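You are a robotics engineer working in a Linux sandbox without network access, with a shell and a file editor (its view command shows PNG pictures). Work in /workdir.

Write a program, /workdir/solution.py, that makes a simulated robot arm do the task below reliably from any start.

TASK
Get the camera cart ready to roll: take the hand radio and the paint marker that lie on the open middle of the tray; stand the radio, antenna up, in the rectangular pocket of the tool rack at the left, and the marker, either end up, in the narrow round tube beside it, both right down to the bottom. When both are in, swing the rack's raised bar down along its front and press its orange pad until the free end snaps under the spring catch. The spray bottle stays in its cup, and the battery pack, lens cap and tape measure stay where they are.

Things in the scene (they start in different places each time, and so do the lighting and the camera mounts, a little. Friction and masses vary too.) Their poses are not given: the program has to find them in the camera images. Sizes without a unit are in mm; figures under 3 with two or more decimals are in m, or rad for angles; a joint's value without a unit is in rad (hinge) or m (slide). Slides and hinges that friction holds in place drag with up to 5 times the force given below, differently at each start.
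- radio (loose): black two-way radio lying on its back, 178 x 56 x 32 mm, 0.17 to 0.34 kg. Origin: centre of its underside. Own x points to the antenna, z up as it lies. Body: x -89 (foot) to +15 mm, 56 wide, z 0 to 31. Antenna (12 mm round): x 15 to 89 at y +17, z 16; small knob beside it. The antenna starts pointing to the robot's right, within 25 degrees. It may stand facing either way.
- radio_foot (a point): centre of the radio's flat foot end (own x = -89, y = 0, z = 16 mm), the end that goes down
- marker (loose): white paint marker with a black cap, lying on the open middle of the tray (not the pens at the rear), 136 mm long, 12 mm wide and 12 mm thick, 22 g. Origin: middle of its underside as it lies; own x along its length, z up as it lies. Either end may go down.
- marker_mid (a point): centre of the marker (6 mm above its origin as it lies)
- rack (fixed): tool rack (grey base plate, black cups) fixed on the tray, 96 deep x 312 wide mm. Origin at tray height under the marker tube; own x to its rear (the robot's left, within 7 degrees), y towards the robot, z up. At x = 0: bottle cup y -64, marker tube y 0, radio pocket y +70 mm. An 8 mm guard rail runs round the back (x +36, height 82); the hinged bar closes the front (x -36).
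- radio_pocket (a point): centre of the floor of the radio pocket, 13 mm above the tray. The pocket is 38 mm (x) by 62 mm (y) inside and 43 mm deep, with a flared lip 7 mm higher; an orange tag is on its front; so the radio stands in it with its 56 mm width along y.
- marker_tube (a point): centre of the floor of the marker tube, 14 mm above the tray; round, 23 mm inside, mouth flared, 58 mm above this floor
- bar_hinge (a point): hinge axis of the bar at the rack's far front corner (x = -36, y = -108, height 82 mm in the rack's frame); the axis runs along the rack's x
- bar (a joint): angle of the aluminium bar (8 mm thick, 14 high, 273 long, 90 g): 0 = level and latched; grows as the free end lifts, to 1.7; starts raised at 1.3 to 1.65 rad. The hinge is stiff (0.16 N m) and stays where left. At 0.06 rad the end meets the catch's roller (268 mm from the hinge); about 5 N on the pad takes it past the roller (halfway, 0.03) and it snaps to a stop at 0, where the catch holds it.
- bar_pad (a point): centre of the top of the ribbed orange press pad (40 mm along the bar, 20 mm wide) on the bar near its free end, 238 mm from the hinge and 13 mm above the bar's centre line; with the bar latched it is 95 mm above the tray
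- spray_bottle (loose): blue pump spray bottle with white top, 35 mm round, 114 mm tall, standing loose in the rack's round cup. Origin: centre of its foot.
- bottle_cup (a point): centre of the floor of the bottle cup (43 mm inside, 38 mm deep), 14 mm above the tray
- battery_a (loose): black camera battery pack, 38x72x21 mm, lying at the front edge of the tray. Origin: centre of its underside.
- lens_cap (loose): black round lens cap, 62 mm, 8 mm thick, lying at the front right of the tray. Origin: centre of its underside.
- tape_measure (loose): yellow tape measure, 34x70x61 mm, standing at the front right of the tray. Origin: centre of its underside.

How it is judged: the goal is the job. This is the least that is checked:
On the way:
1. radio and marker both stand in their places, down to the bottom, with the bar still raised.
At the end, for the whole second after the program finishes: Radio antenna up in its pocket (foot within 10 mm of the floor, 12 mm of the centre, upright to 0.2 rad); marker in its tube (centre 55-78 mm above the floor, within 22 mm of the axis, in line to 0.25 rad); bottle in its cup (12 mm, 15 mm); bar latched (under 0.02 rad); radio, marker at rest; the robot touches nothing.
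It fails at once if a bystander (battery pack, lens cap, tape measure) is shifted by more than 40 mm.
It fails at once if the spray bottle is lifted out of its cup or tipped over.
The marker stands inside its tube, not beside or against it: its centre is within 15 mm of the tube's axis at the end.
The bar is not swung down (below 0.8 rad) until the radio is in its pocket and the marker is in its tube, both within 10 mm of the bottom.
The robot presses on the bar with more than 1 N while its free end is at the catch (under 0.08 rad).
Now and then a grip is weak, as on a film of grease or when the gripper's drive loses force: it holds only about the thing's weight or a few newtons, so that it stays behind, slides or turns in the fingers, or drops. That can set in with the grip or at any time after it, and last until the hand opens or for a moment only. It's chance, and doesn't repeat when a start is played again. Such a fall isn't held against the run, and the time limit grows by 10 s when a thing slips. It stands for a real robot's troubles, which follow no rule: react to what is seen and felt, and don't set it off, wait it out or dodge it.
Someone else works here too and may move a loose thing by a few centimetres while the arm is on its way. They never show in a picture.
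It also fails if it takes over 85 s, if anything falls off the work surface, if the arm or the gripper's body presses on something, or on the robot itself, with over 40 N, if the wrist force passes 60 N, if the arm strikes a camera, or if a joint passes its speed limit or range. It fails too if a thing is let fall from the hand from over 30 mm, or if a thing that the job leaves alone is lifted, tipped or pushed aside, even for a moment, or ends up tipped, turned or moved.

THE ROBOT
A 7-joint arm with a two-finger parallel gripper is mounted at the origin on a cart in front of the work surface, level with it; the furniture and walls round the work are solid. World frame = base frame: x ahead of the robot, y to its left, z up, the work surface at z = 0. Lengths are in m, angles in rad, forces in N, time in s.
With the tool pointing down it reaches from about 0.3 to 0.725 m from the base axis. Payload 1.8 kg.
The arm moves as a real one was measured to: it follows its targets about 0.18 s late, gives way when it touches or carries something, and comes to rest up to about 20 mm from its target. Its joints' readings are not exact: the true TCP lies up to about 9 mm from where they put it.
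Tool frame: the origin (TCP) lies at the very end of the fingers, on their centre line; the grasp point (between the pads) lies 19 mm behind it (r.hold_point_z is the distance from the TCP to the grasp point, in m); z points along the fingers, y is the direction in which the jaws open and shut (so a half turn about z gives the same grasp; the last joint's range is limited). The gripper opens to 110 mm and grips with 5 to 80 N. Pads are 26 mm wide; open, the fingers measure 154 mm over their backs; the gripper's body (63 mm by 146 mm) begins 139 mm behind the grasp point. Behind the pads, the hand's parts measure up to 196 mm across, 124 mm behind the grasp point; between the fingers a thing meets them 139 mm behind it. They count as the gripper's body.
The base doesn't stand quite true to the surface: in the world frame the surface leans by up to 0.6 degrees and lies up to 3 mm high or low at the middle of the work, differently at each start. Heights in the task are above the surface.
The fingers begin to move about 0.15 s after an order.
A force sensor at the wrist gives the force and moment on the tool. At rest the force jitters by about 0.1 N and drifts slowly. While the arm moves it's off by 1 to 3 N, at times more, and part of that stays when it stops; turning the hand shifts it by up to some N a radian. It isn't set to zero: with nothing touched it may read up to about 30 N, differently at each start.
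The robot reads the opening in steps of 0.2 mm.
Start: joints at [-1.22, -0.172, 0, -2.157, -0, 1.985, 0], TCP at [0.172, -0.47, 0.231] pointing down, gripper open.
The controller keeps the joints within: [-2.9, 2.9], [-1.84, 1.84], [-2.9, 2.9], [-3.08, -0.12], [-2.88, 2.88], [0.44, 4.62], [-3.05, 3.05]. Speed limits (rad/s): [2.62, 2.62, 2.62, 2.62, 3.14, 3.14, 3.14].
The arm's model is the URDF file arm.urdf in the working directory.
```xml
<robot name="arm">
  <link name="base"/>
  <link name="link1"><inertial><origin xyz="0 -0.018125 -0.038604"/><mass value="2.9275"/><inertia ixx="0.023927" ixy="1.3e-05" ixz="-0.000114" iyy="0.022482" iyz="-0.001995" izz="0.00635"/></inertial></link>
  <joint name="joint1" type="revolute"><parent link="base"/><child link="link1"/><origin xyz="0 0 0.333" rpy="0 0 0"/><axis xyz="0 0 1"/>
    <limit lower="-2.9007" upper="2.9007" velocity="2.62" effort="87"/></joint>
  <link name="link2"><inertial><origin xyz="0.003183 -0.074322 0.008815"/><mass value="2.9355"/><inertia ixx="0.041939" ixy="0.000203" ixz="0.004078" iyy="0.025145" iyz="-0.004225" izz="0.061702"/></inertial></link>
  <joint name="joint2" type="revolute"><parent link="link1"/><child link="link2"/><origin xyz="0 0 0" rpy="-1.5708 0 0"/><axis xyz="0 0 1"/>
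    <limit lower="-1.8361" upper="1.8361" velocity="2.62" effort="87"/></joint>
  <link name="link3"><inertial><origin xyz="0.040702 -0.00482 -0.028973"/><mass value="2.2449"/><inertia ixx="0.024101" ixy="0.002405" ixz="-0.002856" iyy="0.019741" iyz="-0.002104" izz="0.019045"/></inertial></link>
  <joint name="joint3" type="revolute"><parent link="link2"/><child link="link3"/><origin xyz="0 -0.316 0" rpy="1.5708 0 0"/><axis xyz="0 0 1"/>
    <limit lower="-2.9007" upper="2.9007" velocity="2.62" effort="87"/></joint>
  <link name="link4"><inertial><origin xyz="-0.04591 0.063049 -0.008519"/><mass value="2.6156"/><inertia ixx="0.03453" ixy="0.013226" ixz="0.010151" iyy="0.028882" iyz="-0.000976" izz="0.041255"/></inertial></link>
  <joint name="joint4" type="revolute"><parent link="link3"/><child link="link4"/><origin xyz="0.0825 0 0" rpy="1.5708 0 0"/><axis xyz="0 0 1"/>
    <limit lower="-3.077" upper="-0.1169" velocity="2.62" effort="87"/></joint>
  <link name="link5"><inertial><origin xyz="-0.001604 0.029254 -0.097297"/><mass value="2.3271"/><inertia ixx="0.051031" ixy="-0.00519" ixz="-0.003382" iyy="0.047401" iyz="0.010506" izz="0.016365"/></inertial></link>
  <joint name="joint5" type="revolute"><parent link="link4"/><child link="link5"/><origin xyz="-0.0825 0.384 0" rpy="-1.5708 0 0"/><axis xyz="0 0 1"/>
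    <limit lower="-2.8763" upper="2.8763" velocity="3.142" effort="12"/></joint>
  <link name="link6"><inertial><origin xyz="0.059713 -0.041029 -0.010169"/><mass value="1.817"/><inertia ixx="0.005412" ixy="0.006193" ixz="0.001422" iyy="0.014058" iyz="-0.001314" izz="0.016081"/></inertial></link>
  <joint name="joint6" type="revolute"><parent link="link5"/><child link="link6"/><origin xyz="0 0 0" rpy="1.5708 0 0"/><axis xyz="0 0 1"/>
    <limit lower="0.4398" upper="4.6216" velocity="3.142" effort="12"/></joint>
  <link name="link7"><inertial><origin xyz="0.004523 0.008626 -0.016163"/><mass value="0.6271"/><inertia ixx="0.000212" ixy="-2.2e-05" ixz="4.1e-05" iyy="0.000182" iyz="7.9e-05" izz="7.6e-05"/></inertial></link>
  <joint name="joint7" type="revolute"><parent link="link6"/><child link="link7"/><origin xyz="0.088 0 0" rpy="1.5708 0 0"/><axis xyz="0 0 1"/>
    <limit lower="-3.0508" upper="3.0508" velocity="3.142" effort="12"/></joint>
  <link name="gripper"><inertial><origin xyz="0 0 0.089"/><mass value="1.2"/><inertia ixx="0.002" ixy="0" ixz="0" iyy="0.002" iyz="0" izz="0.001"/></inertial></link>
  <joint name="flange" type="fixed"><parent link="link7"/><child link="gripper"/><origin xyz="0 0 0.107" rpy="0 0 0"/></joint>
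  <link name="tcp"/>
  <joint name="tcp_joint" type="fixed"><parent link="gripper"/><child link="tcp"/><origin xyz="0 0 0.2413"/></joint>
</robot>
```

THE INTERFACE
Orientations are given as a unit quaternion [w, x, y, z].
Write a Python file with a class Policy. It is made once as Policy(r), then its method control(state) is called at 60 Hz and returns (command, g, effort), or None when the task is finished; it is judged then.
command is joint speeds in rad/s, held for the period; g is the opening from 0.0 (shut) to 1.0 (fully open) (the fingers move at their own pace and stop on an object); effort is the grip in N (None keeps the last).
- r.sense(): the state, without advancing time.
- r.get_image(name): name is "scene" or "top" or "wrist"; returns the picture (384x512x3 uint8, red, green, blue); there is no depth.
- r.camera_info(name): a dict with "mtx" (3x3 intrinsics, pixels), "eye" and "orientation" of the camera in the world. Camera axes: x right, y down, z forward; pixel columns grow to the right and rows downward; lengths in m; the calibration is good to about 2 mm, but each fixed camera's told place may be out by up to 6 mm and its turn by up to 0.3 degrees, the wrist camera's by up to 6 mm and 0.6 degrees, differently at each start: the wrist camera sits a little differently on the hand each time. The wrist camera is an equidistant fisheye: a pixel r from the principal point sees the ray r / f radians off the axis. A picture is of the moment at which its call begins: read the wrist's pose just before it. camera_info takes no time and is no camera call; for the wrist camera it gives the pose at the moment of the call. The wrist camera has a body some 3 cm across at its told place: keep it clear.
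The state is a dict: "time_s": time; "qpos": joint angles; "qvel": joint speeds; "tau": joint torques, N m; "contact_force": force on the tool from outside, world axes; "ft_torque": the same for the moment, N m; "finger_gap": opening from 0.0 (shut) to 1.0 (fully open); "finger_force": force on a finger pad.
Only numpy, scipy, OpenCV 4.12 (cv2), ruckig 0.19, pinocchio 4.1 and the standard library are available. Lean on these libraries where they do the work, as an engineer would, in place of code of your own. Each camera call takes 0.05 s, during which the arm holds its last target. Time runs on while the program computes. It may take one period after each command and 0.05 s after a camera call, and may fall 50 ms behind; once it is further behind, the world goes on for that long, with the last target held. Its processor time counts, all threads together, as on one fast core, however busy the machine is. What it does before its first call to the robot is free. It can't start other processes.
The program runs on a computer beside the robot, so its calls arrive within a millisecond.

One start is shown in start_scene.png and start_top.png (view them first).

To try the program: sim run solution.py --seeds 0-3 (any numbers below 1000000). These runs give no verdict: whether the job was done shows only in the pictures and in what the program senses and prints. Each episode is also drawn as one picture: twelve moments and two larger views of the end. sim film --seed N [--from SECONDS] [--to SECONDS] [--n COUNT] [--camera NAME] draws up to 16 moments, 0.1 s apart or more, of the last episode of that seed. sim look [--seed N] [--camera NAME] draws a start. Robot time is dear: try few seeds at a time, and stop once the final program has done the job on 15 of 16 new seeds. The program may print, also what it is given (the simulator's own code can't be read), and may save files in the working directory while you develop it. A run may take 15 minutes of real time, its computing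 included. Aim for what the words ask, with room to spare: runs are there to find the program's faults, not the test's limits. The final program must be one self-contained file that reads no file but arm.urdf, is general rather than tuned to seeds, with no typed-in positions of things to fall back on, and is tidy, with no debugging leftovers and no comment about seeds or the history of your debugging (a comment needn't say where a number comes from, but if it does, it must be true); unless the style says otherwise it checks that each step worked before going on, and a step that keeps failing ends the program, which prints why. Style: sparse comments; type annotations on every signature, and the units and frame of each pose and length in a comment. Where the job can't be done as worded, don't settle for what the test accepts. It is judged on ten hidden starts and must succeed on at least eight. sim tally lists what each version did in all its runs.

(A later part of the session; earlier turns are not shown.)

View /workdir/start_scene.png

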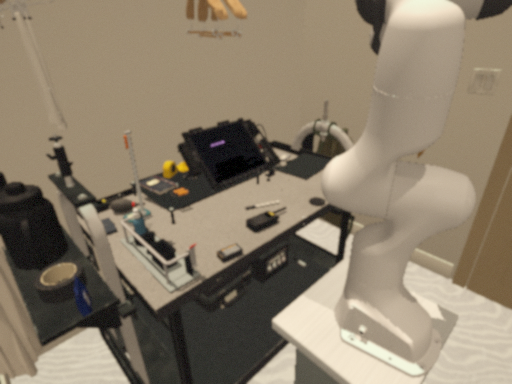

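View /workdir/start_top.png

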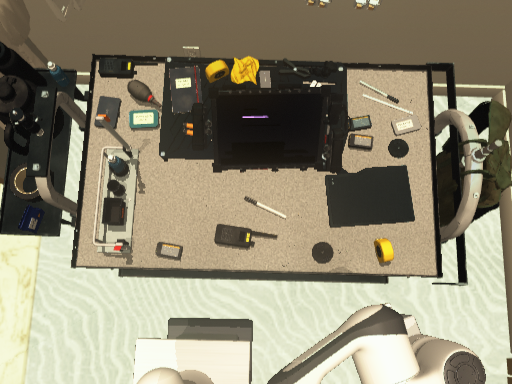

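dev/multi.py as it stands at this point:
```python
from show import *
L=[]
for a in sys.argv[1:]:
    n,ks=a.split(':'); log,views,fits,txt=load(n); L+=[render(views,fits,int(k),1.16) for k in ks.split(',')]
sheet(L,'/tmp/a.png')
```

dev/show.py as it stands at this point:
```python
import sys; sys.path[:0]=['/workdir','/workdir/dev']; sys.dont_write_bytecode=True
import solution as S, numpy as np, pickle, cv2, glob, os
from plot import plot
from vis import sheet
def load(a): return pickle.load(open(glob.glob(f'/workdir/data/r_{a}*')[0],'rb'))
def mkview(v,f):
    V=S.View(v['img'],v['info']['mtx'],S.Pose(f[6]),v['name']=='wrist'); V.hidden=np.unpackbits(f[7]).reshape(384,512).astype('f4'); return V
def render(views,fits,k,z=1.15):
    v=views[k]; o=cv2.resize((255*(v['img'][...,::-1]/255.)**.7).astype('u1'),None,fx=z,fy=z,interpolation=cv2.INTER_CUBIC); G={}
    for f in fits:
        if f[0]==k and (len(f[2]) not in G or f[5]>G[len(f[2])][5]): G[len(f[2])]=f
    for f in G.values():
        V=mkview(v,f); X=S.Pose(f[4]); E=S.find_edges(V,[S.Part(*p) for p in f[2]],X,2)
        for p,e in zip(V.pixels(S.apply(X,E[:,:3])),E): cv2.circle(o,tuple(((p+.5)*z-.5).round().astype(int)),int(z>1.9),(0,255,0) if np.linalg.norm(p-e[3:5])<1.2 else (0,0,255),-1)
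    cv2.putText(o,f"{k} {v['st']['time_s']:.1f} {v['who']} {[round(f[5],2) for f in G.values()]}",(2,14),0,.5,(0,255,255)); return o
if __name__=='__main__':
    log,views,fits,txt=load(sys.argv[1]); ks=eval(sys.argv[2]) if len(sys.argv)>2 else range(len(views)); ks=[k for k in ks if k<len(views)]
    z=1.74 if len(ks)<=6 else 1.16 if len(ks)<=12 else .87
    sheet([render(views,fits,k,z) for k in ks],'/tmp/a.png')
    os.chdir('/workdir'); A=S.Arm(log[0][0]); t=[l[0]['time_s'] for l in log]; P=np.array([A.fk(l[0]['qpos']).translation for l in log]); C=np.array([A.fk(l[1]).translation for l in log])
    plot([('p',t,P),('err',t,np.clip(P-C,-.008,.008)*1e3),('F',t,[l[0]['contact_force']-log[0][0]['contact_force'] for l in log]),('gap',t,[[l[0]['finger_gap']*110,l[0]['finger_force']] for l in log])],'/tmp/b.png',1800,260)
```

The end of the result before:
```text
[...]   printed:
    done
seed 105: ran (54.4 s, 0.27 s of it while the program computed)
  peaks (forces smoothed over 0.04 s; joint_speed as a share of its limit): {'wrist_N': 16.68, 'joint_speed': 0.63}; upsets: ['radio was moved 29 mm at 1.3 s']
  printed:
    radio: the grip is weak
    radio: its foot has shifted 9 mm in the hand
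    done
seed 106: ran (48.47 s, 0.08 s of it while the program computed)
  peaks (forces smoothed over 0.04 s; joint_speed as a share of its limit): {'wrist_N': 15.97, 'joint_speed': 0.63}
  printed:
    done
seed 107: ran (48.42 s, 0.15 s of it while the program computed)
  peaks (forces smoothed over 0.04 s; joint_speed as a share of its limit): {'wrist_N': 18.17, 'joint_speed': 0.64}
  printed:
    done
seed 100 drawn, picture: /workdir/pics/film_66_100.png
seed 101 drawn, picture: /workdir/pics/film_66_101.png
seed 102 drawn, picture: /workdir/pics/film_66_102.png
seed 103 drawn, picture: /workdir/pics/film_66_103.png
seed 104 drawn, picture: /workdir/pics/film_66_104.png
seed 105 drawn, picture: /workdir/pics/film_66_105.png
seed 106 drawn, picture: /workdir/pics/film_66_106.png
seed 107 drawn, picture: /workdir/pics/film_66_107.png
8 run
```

```bash
cd /workdir; cat > dev/ends.py <<'E'
import sys,cv2,numpy as np
L=[]
for f in sys.argv[1:]:
    i=cv2.imread(f); c=i[675+140:675+260,160:400]; c=cv2.resize((255*(c/255.)**.65).astype('u1'),None,fx=2.4,fy=2.4,interpolation=cv2.INTER_CUBIC)
    t=i[675+120:675+330,680:900]; t=cv2.resize(t,(302,288),interpolation=cv2.INTER_CUBIC); o=np.hstack([c,t]); cv2.putText(o,f[-7:-4],(4,20),0,.7,(0,255,255),2); L.append(o)
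cv2.imwrite('/tmp/a.png',np.vstack([np.hstack(L[i:i+2]) for i in range(0,len(L),2)]))
E
python3 dev/ends.py pics/film_66_10*.png; grep -n '^def \|^class \|^    def ' solution.py | awk -F'[ (]+' '{printf "%s %s %s; ",$1,$2,$3}'
```

View /tmp/a.png

```text
36:class StepFailed Exception):; 40:class InTheWay StepFailed):; 46:def turn axes:; 50:def pose position:; 54:def raised frame:; 58:def apply frame:; 62:def aim heading:; 67:def yaw_of frame:; 71:def stands frame:; 75:def box x:; 80:def rod axis:; 89:class Part NamedTuple):; 98:def placed model:; 102:class Side NamedTuple):; 109:class Thing NamedTuple):; 172:def fingers gap:; 180:def hand_hull gap:; 190:class View: ; 193: def __init__; 200: def local; 203: def pixels; 212: def outline; 218: def cover; 227: def hide; 232:def sample plane:; 237:def edge_offsets view:; 256:def find_edges view:; 284:def fit view:; 295: def frame; 299: def misses; 303: def residuals; 315:def search view:; 365:def visible view:; 379:def landmarks_agree view:; 391:def locate view:; 409:class Arm: ; 422: def __init__; 433: def fk; 437: def jacobian; 440: def ik; 452: def posture; 460: def tool; 464: def planned; 468: def gap; 471: def holds; 474: def grips_weakly; 477: def force; 480: def update; 484: def halt; 488: def step; 508: def wait; 512: def settle; 519: def follow; 537: def move; 546: def lower; 568: def jaws; 581:class Grasp NamedTuple):; 588:class Policy: ; 589: def __init__; 600: def control; 604: def run; 633: def picture; 638: def look; 648: def calibrate; 661: def find_rack; 670: def refine_rack; 679: def survey; 696: def track; 708: def shift_tray; 715: def clearance; 722: def grasps; 743: def plan_grasp; 755: def approach; 780: def reach_down; 802: def grip; 827: def measure_hold; 854: def stow; 893: def staging; 899: def over_seat; 903: def insert; 927: def view_rack; 935: def seated; 957: def set_down; 966: def put_back; 976: def lay_out; 994: def stand_back; 1004: def over_pad; 1013: def sweep; 1019: def bar_angle; 1026: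 def close_bar;
```

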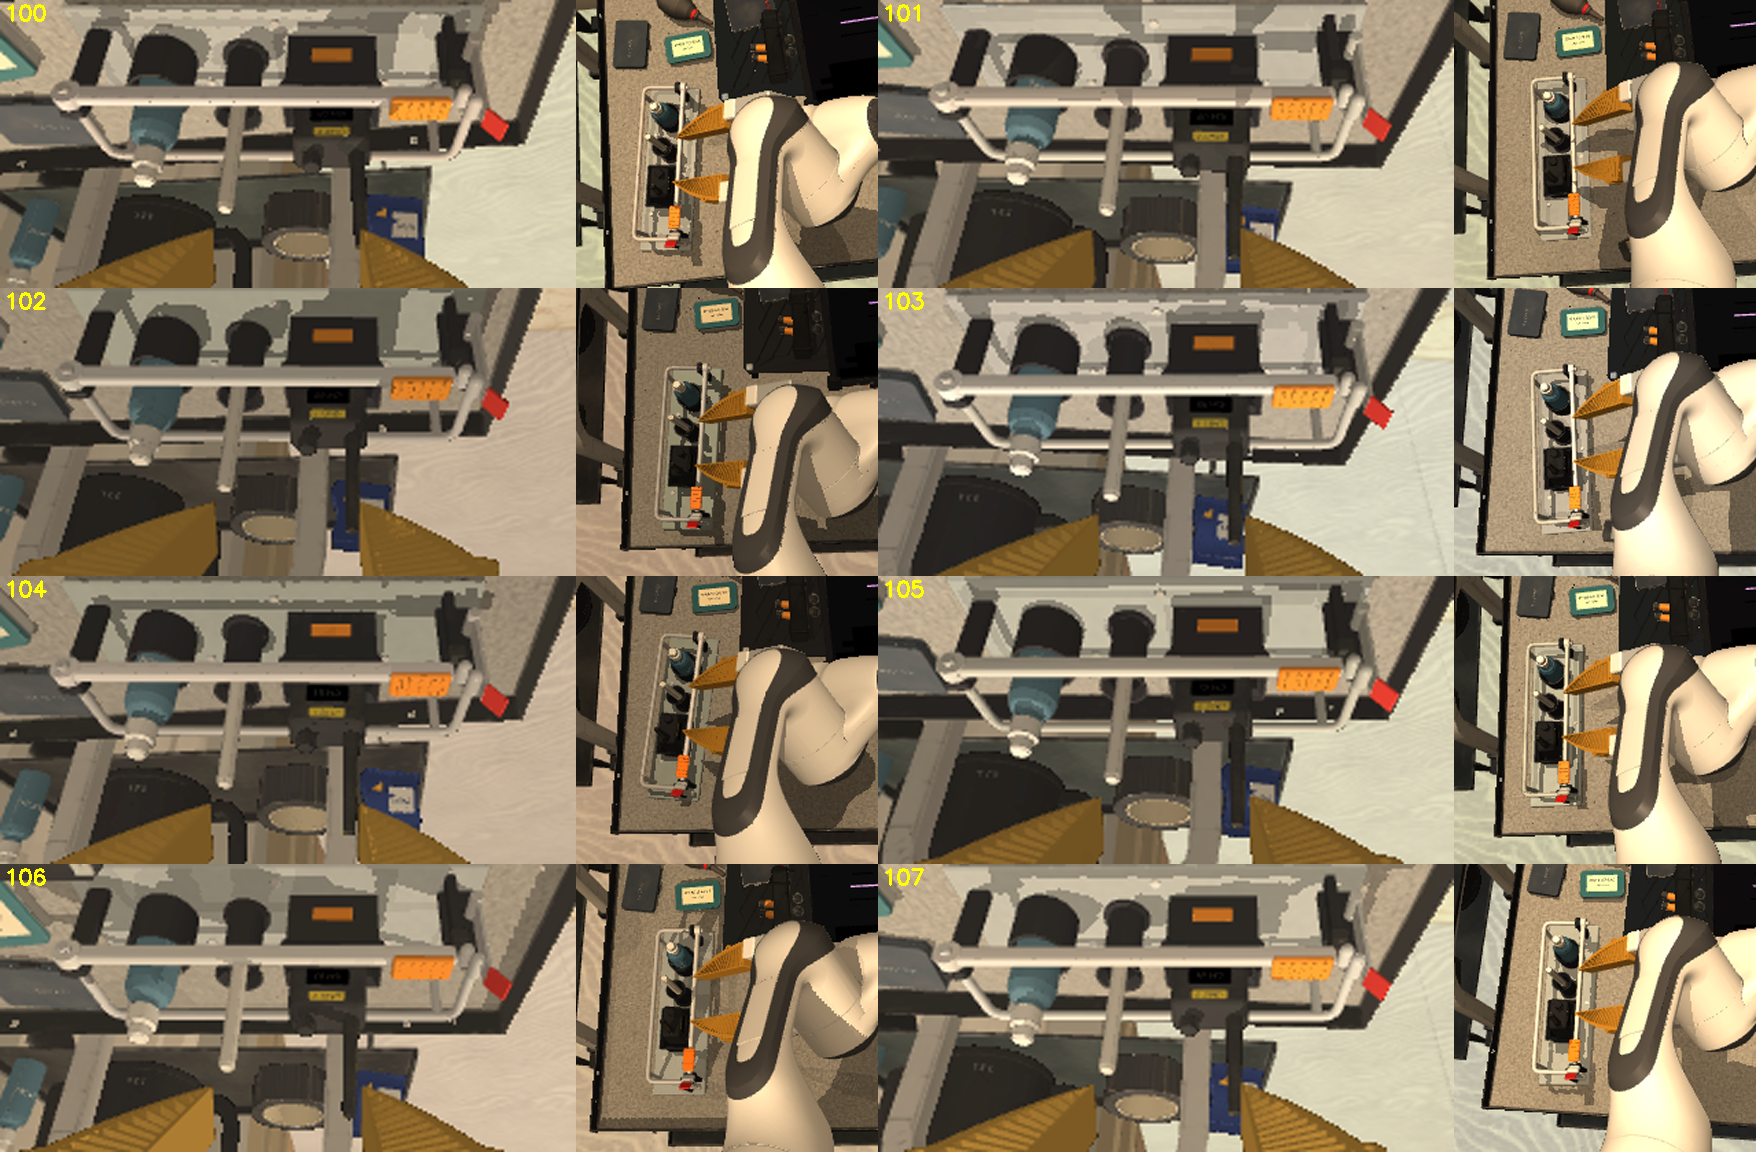

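```bash
cd /workdir; sim run solution.py --seeds 108-115 | grep -v 'printed\|drawn'; python3 dev/ends.py $(ls pics/film_*_10[89].png pics/film_*_11[0-5].png)
python3 - <<'E'
import cv2,glob,numpy as np
L=[]
for f in sorted(glob.glob('pics/film_*_1[01]?.png'),key=lambda f:f[-7:]):
    i=cv2.imread(f); a=i[90:190,40:210]; b=i[450+90:450+190,940:1110]
    o=cv2.resize(np.hstack([cv2.addWeighted(a,.5,b,.5,0)*1,cv2.convertScaleAbs(cv2.absdiff(a,b),alpha=3)]),None,fx=1.75,fy=1.75); cv2.putText(o,f[-7:-4],(4,20),0,.6,(0,255,255),1); L.append(o)
L+=[L[0]*0]*(-len(L)%3); cv2.imwrite('/tmp/b.png',np.vstack([np.hstack(L[i:i+3]) for i in range(0,len(L),3)]))
E
```

View /tmp/a.png

View /tmp/b.png

```text
seed 108: ran (48.61 s, 0.11 s of it while the program computed)
  peaks (forces smoothed over 0.04 s; joint_speed as a share of its limit): {'wrist_N': 17.49, 'joint_speed': 0.63}; upsets: ['radio was moved 27 mm at 1.3 s']
    done
seed 109: ran (48.28 s, 0.1 s of it while the program computed)
  peaks (forces smoothed over 0.04 s; joint_speed as a share of its limit): {'wrist_N': 18.39, 'joint_speed': 0.63}
    done
seed 110: ran (54.67 s, 0.07 s of it while the program computed)
  peaks (forces smoothed over 0.04 s; joint_speed as a share of its limit): {'wrist_N': 17.54, 'joint_speed': 0.63}
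    radio: it slipped out of the fingers
    done
seed 111: ran (57.39 s, 0.21 s of it while the program computed)
  peaks (forces smoothed over 0.04 s; joint_speed as a share of its limit): {'wrist_N': 17.32, 'joint_speed': 0.63}
    marker: its foot has shifted 17 mm in the hand
    marker: the grip gave way as it was lifted
    done
seed 112: ran (48.78 s, 0.14 s of it while the program computed)
  peaks (forces smoothed over 0.04 s; joint_speed as a share of its limit): {'wrist_N': 16.64, 'joint_speed': 0.63}
    done
seed 113: ran (48.05 s)
  peaks (forces smoothed over 0.04 s; joint_speed as a share of its limit): {'wrist_N': 18.15, 'joint_speed': 0.63}
    done
seed 114: ran (47.78 s)
  peaks (forces smoothed over 0.04 s; joint_speed as a share of its limit): {'wrist_N': 18.63, 'joint_speed': 0.63}
    done
seed 115: ran (48.3 s, 0.05 s of it while the program computed)
  peaks (forces smoothed over 0.04 s; joint_speed as a share of its limit): {'wrist_N': 17.81, 'joint_speed': 0.63}
    done
8 run
```

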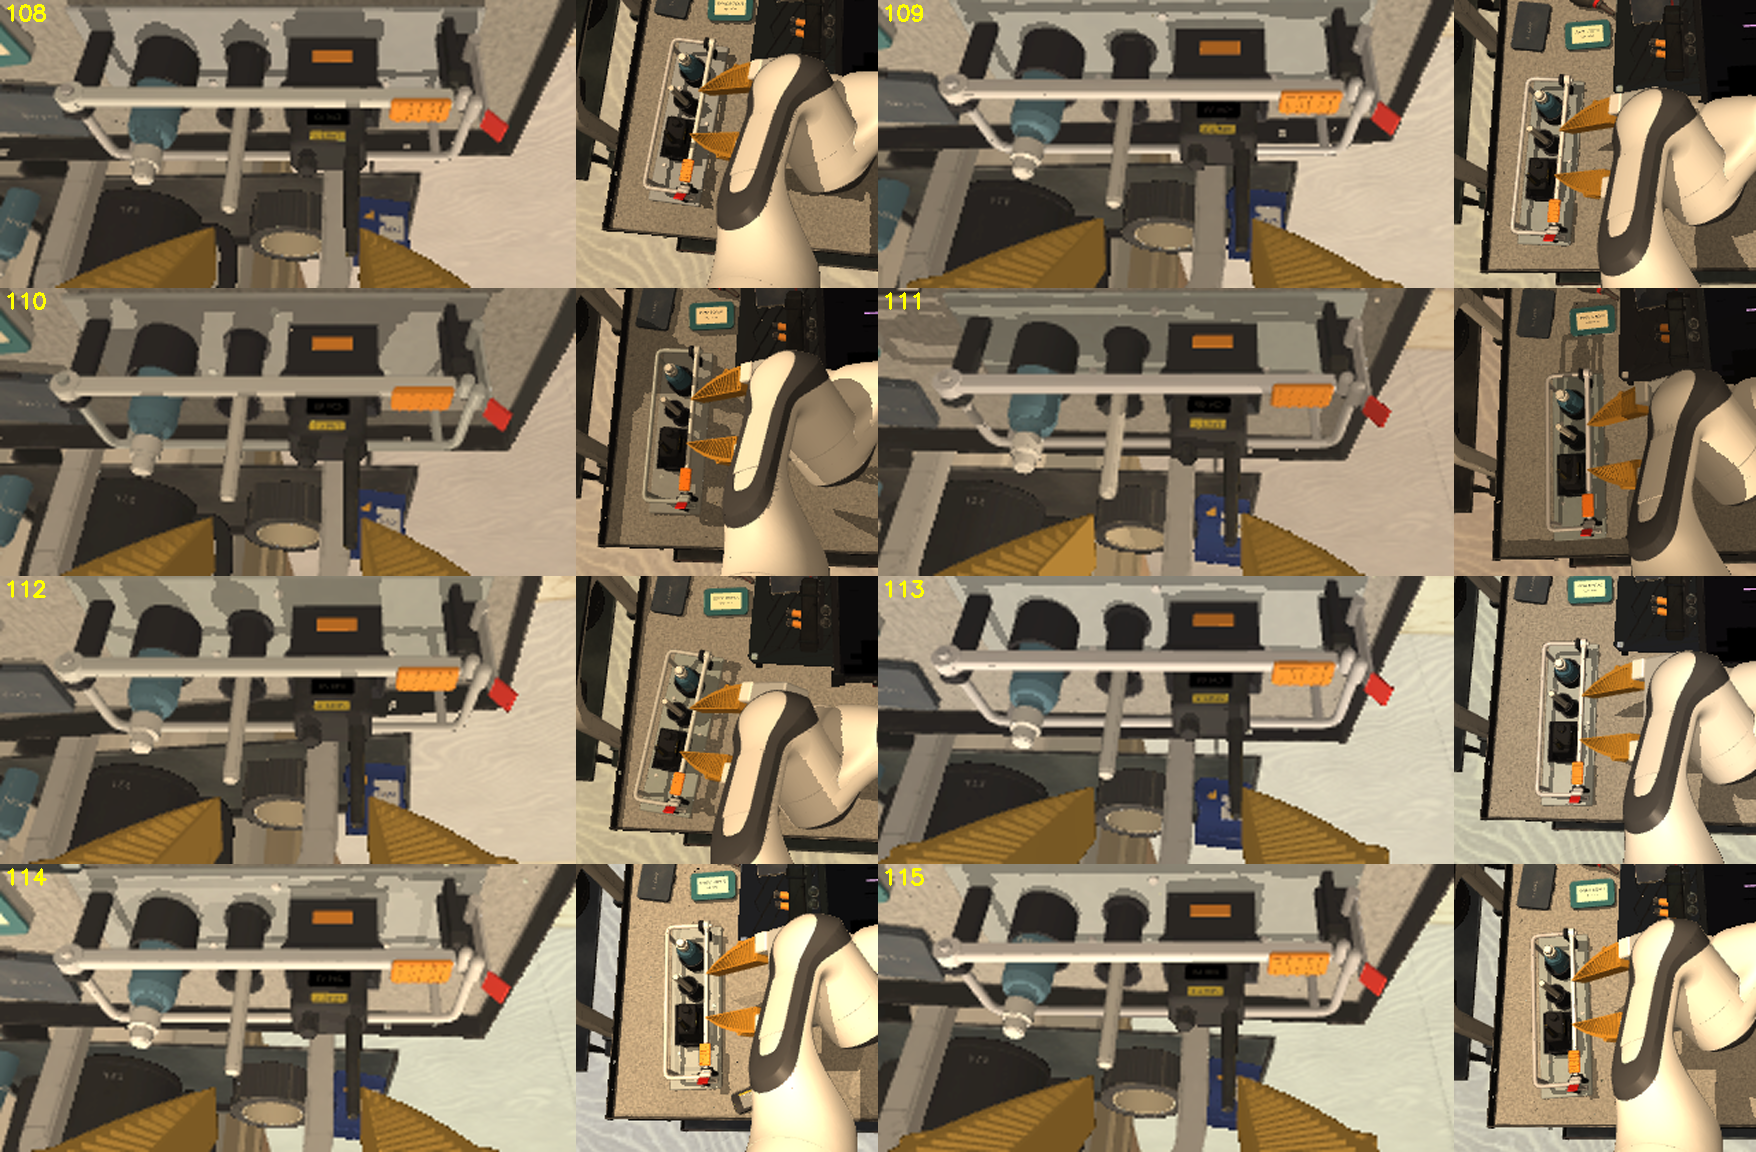

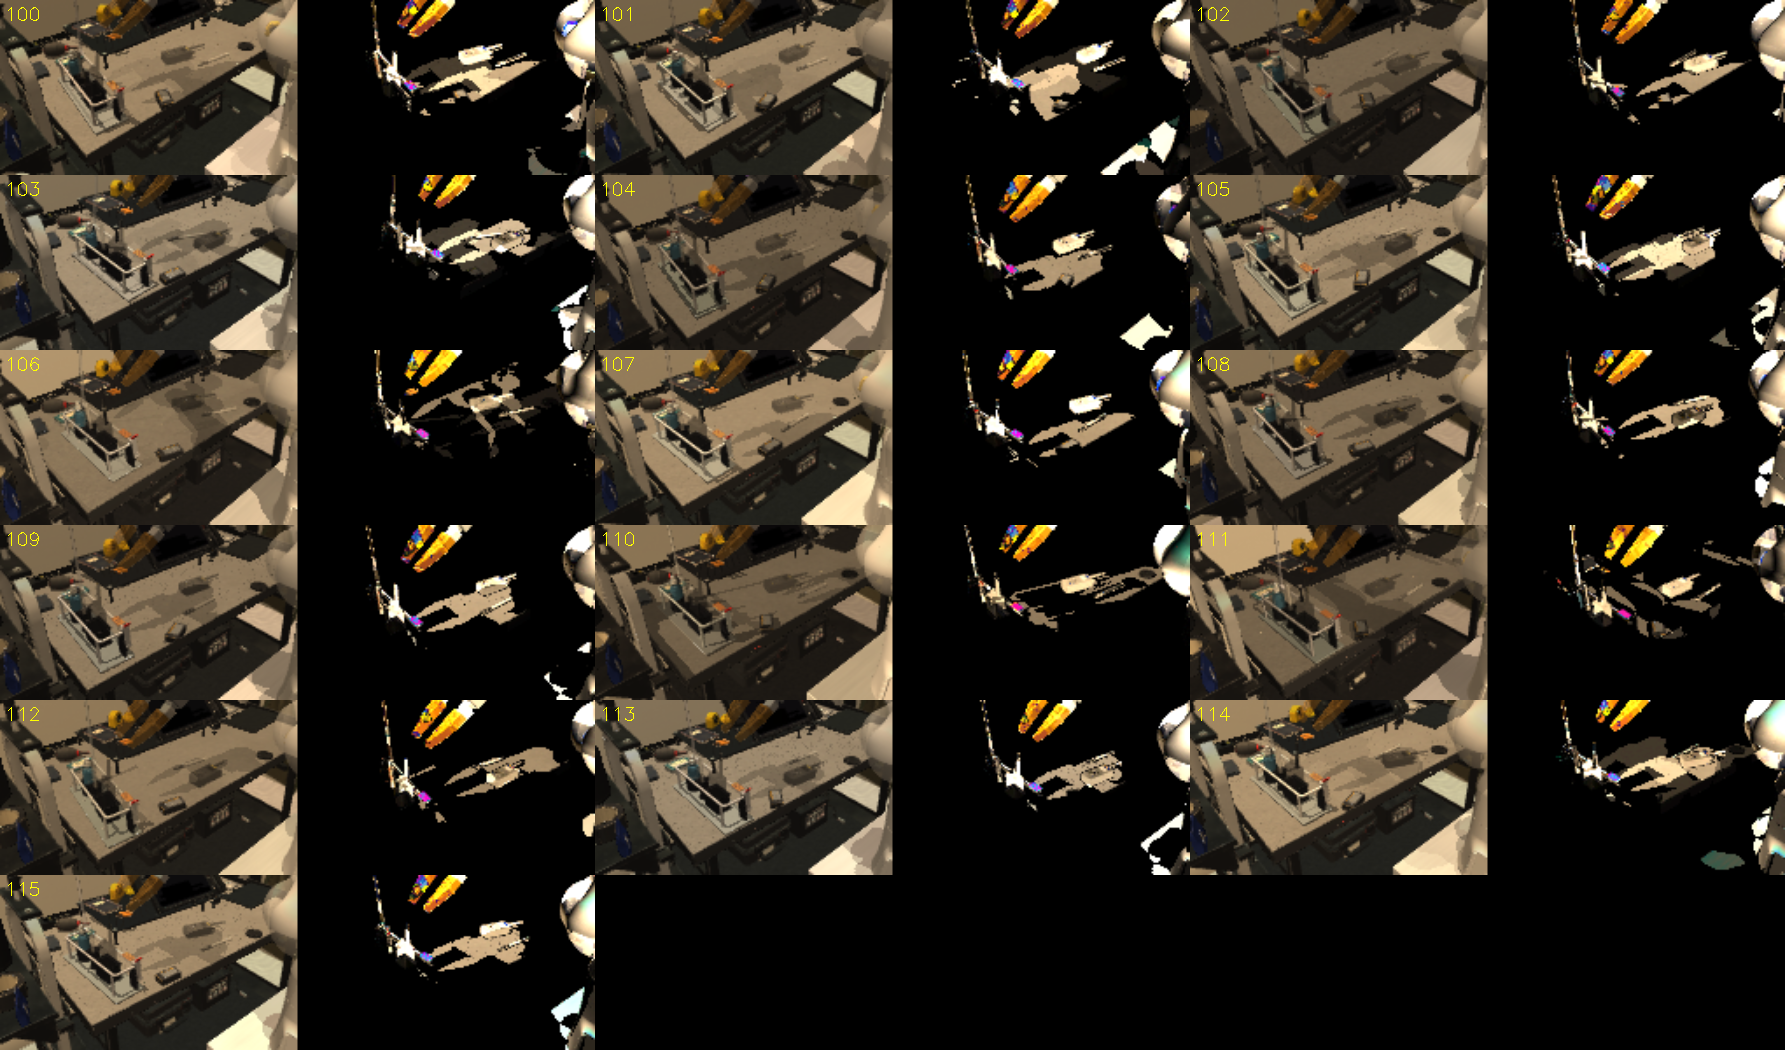

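```bash
cd /workdir; sim film --seed 110 --from 5 --to 9 --n 8 --camera wrist; sim tally solution.py | tail -25; sim tally | tail -4; sha1sum solution.py; grep -n -i 'seed\|debug\|open(' solution.py; python3 - <<'E'
import ast
t=ast.parse(open('solution.py').read())
print([f.name for f in ast.walk(t) if isinstance(f,ast.FunctionDef) and (f.returns is None or any(a.annotation is None and a.arg!='self' for a in f.args.args))])
E
cp $(ls -t pics/part_*_110.png | head -1) /tmp/a.png
```

View /tmp/a.png

```text
picture: /workdir/pics/part_4_110.png
versions 1-10: 45 runs
version 11, dev/i_radio_2.0_drop_12.py: 1 runs, on seeds 12; peak wrist force 18 N, highest fall 25 mm, largest shift of a thing to be left alone 37 mm
version 12, dev/i_radio_0.2_weak_10.py: 1 runs, on seeds 10; peak wrist force 16 N, highest fall 0 mm, largest shift of a thing to be left alone 0 mm
version 13, dev/i_marker_3.2_drop_9.py: 2 runs, on seeds 9; peak wrist force 10 N, highest fall 27 mm, largest shift of a thing to be left alone 0 mm
version 14, dev/i_radio_2.5_drop_14.py: 1 runs, on seeds 14; peak wrist force 18 N, highest fall 25 mm, largest shift of a thing to be left alone 0 mm
version 15, dev/i_radio_3.2_drop_15.py: 1 runs, on seeds 15; peak wrist force 17 N, highest fall 39 mm, largest shift of a thing to be left alone 0 mm
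version 16, dev/i_radio_1.3_weak_18.py: 1 runs, on seeds 18; peak wrist force 17 N, highest fall 0 mm, largest shift of a thing to be left alone 0 mm
version 17, dev/i_marker_3.0_drop_16.py: 2 runs, on seeds 16; peak wrist force 18 N, highest fall 27 mm, largest shift of a thing to be left alone 0 mm
version 18, dev/i_radio_3.0_drop_17.py: 1 runs, on seeds 17; peak wrist force 17 N, highest fall 34 mm, largest shift of a thing to be left alone 0 mm
version 19, dev/i_marker_6.0_drop_20.py: 1 runs, on seeds 20; peak wrist force 17 N, highest fall 34 mm, largest shift of a thing to be left alone 0 mm
version 20, dev/i_radio_5.9_drop_21.py: 1 runs, on seeds 21; peak wrist force 17 N, highest fall 0 mm, largest shift of a thing to be left alone 0 mm
version 21, dev/i_radio_2.1_drop_19.py: 1 runs, on seeds 19; peak wrist force 17 N, highest fall 43 mm, largest shift of a thing to be left alone 0 mm
version 22, solution.py as it stands: 16 runs, on seeds 100-115; peak wrist force 19 N, highest fall 2 mm, largest shift of a thing to be left alone 0 mm
version 19, dev/i_marker_6.0_drop_20.py: 1 runs, on seeds 20; peak wrist force 17 N, highest fall 34 mm, largest shift of a thing to be left alone 0 mm
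version 20, dev/i_radio_5.9_drop_21.py: 1 runs, on seeds 21; peak wrist force 17 N, highest fall 0 mm, largest shift of a thing to be left alone 0 mm
version 21, dev/i_radio_2.1_drop_19.py: 1 runs, on seeds 19; peak wrist force 17 N, highest fall 43 mm, largest shift of a thing to be left alone 0 mm
version 22, solution.py as it stands: 16 runs, on seeds 100-115; peak wrist force 19 N, highest fall 2 mm, largest shift of a thing to be left alone 0 mm
adc3c680908379e39a8edee48cfb1548dccdd219  solution.py
[]
```

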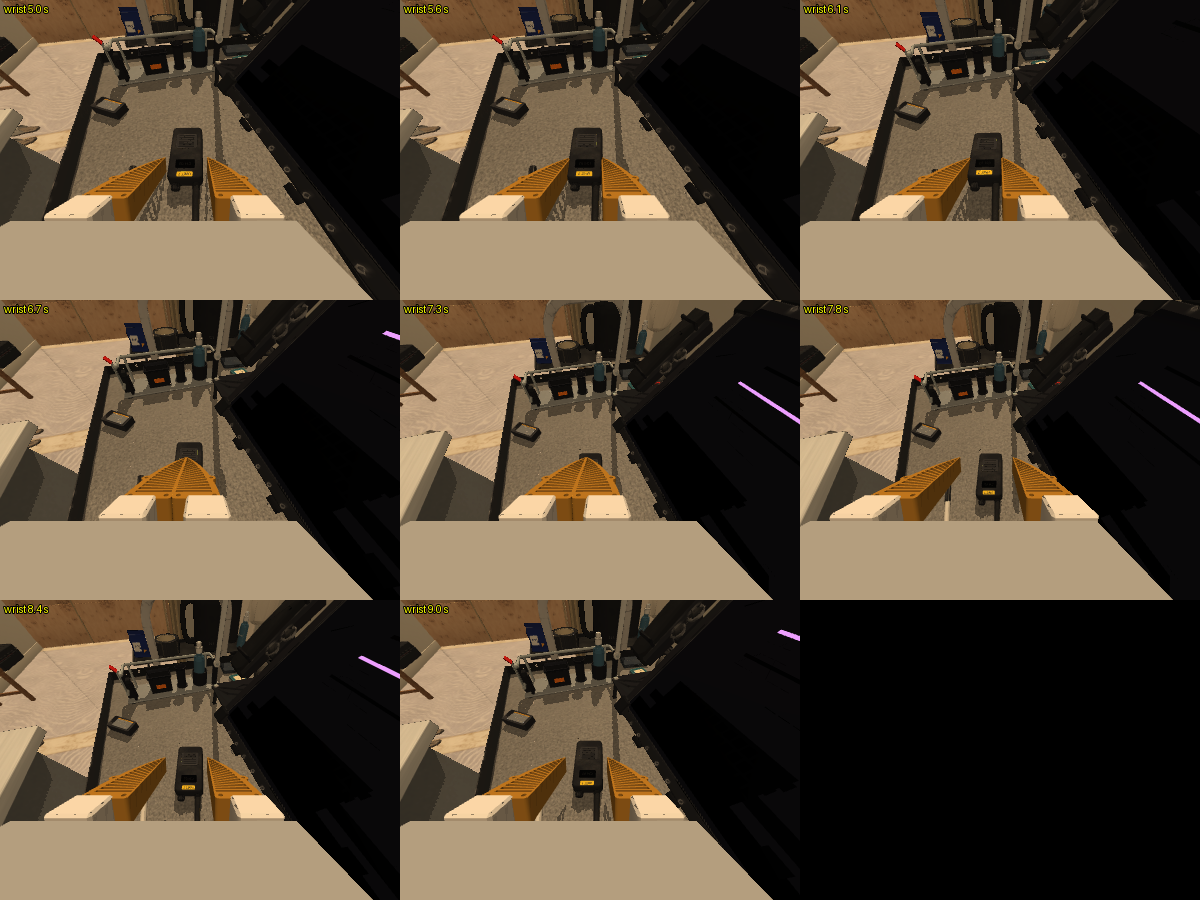

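```bash
cd /workdir; python3 dev/multi.py 5.371:1,8; sim film --seed 12 --from 7.6 --to 9.1 --n 16; cp $(ls -t pics/part_*_12.png | head -1) /tmp/b.png; sim tally | head -12
```

View /tmp/a.png

```text
picture: /workdir/pics/part_5_12.png
versions 1-10: 45 runs
version 11, dev/i_radio_2.0_drop_12.py: 1 runs, on seeds 12; peak wrist force 18 N, highest fall 25 mm, largest shift of a thing to be left alone 37 mm
version 12, dev/i_radio_0.2_weak_10.py: 1 runs, on seeds 10; peak wrist force 16 N, highest fall 0 mm, largest shift of a thing to be left alone 0 mm
version 13, dev/i_marker_3.2_drop_9.py: 2 runs, on seeds 9; peak wrist force 10 N, highest fall 27 mm, largest shift of a thing to be left alone 0 mm
version 14, dev/i_radio_2.5_drop_14.py: 1 runs, on seeds 14; peak wrist force 18 N, highest fall 25 mm, largest shift of a thing to be left alone 0 mm
version 15, dev/i_radio_3.2_drop_15.py: 1 runs, on seeds 15; peak wrist force 17 N, highest fall 39 mm, largest shift of a thing to be left alone 0 mm
version 16, dev/i_radio_1.3_weak_18.py: 1 runs, on seeds 18; peak wrist force 17 N, highest fall 0 mm, largest shift of a thing to be left alone 0 mm
version 17, dev/i_marker_3.0_drop_16.py: 2 runs, on seeds 16; peak wrist force 18 N, highest fall 27 mm, largest shift of a thing to be left alone 0 mm
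version 18, dev/i_radio_3.0_drop_17.py: 1 runs, on seeds 17; peak wrist force 17 N, highest fall 34 mm, largest shift of a thing to be left alone 0 mm
version 19, dev/i_marker_6.0_drop_20.py: 1 runs, on seeds 20; peak wrist force 17 N, highest fall 34 mm, largest shift of a thing to be left alone 0 mm
version 20, dev/i_radio_5.9_drop_21.py: 1 runs, on seeds 21; peak wrist force 17 N, highest fall 0 mm, largest shift of a thing to be left alone 0 mm
version 21, dev/i_radio_2.1_drop_19.py: 1 runs, on seeds 19; peak wrist force 17 N, highest fall 43 mm, largest shift of a thing to be left alone 0 mm
```

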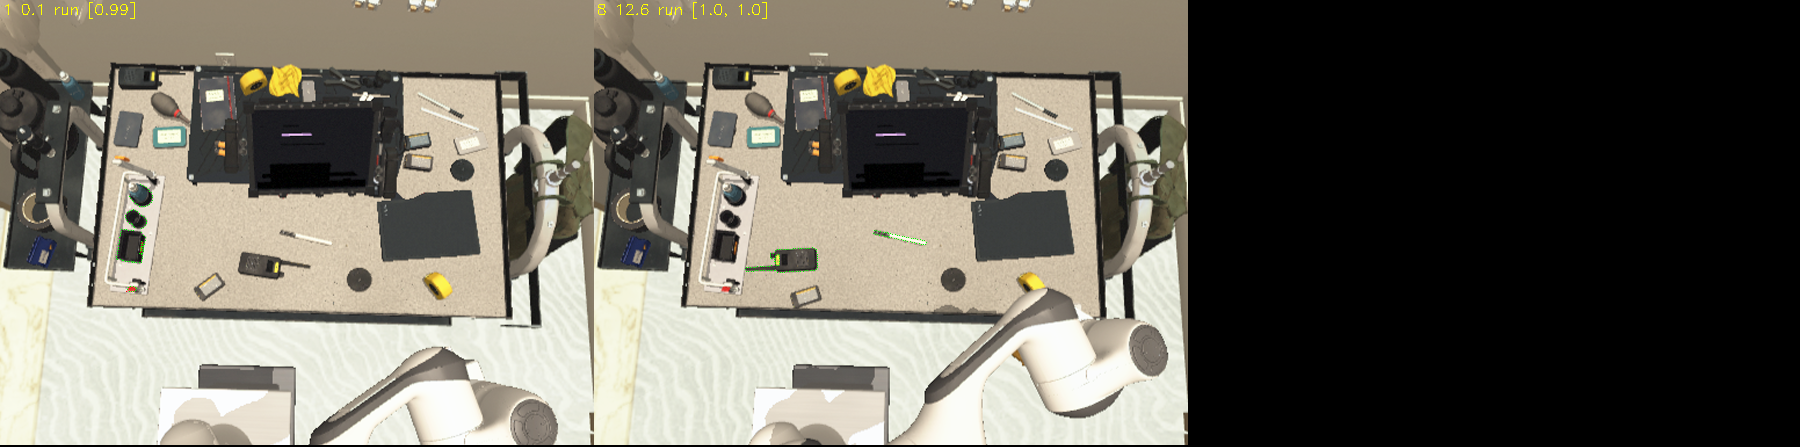

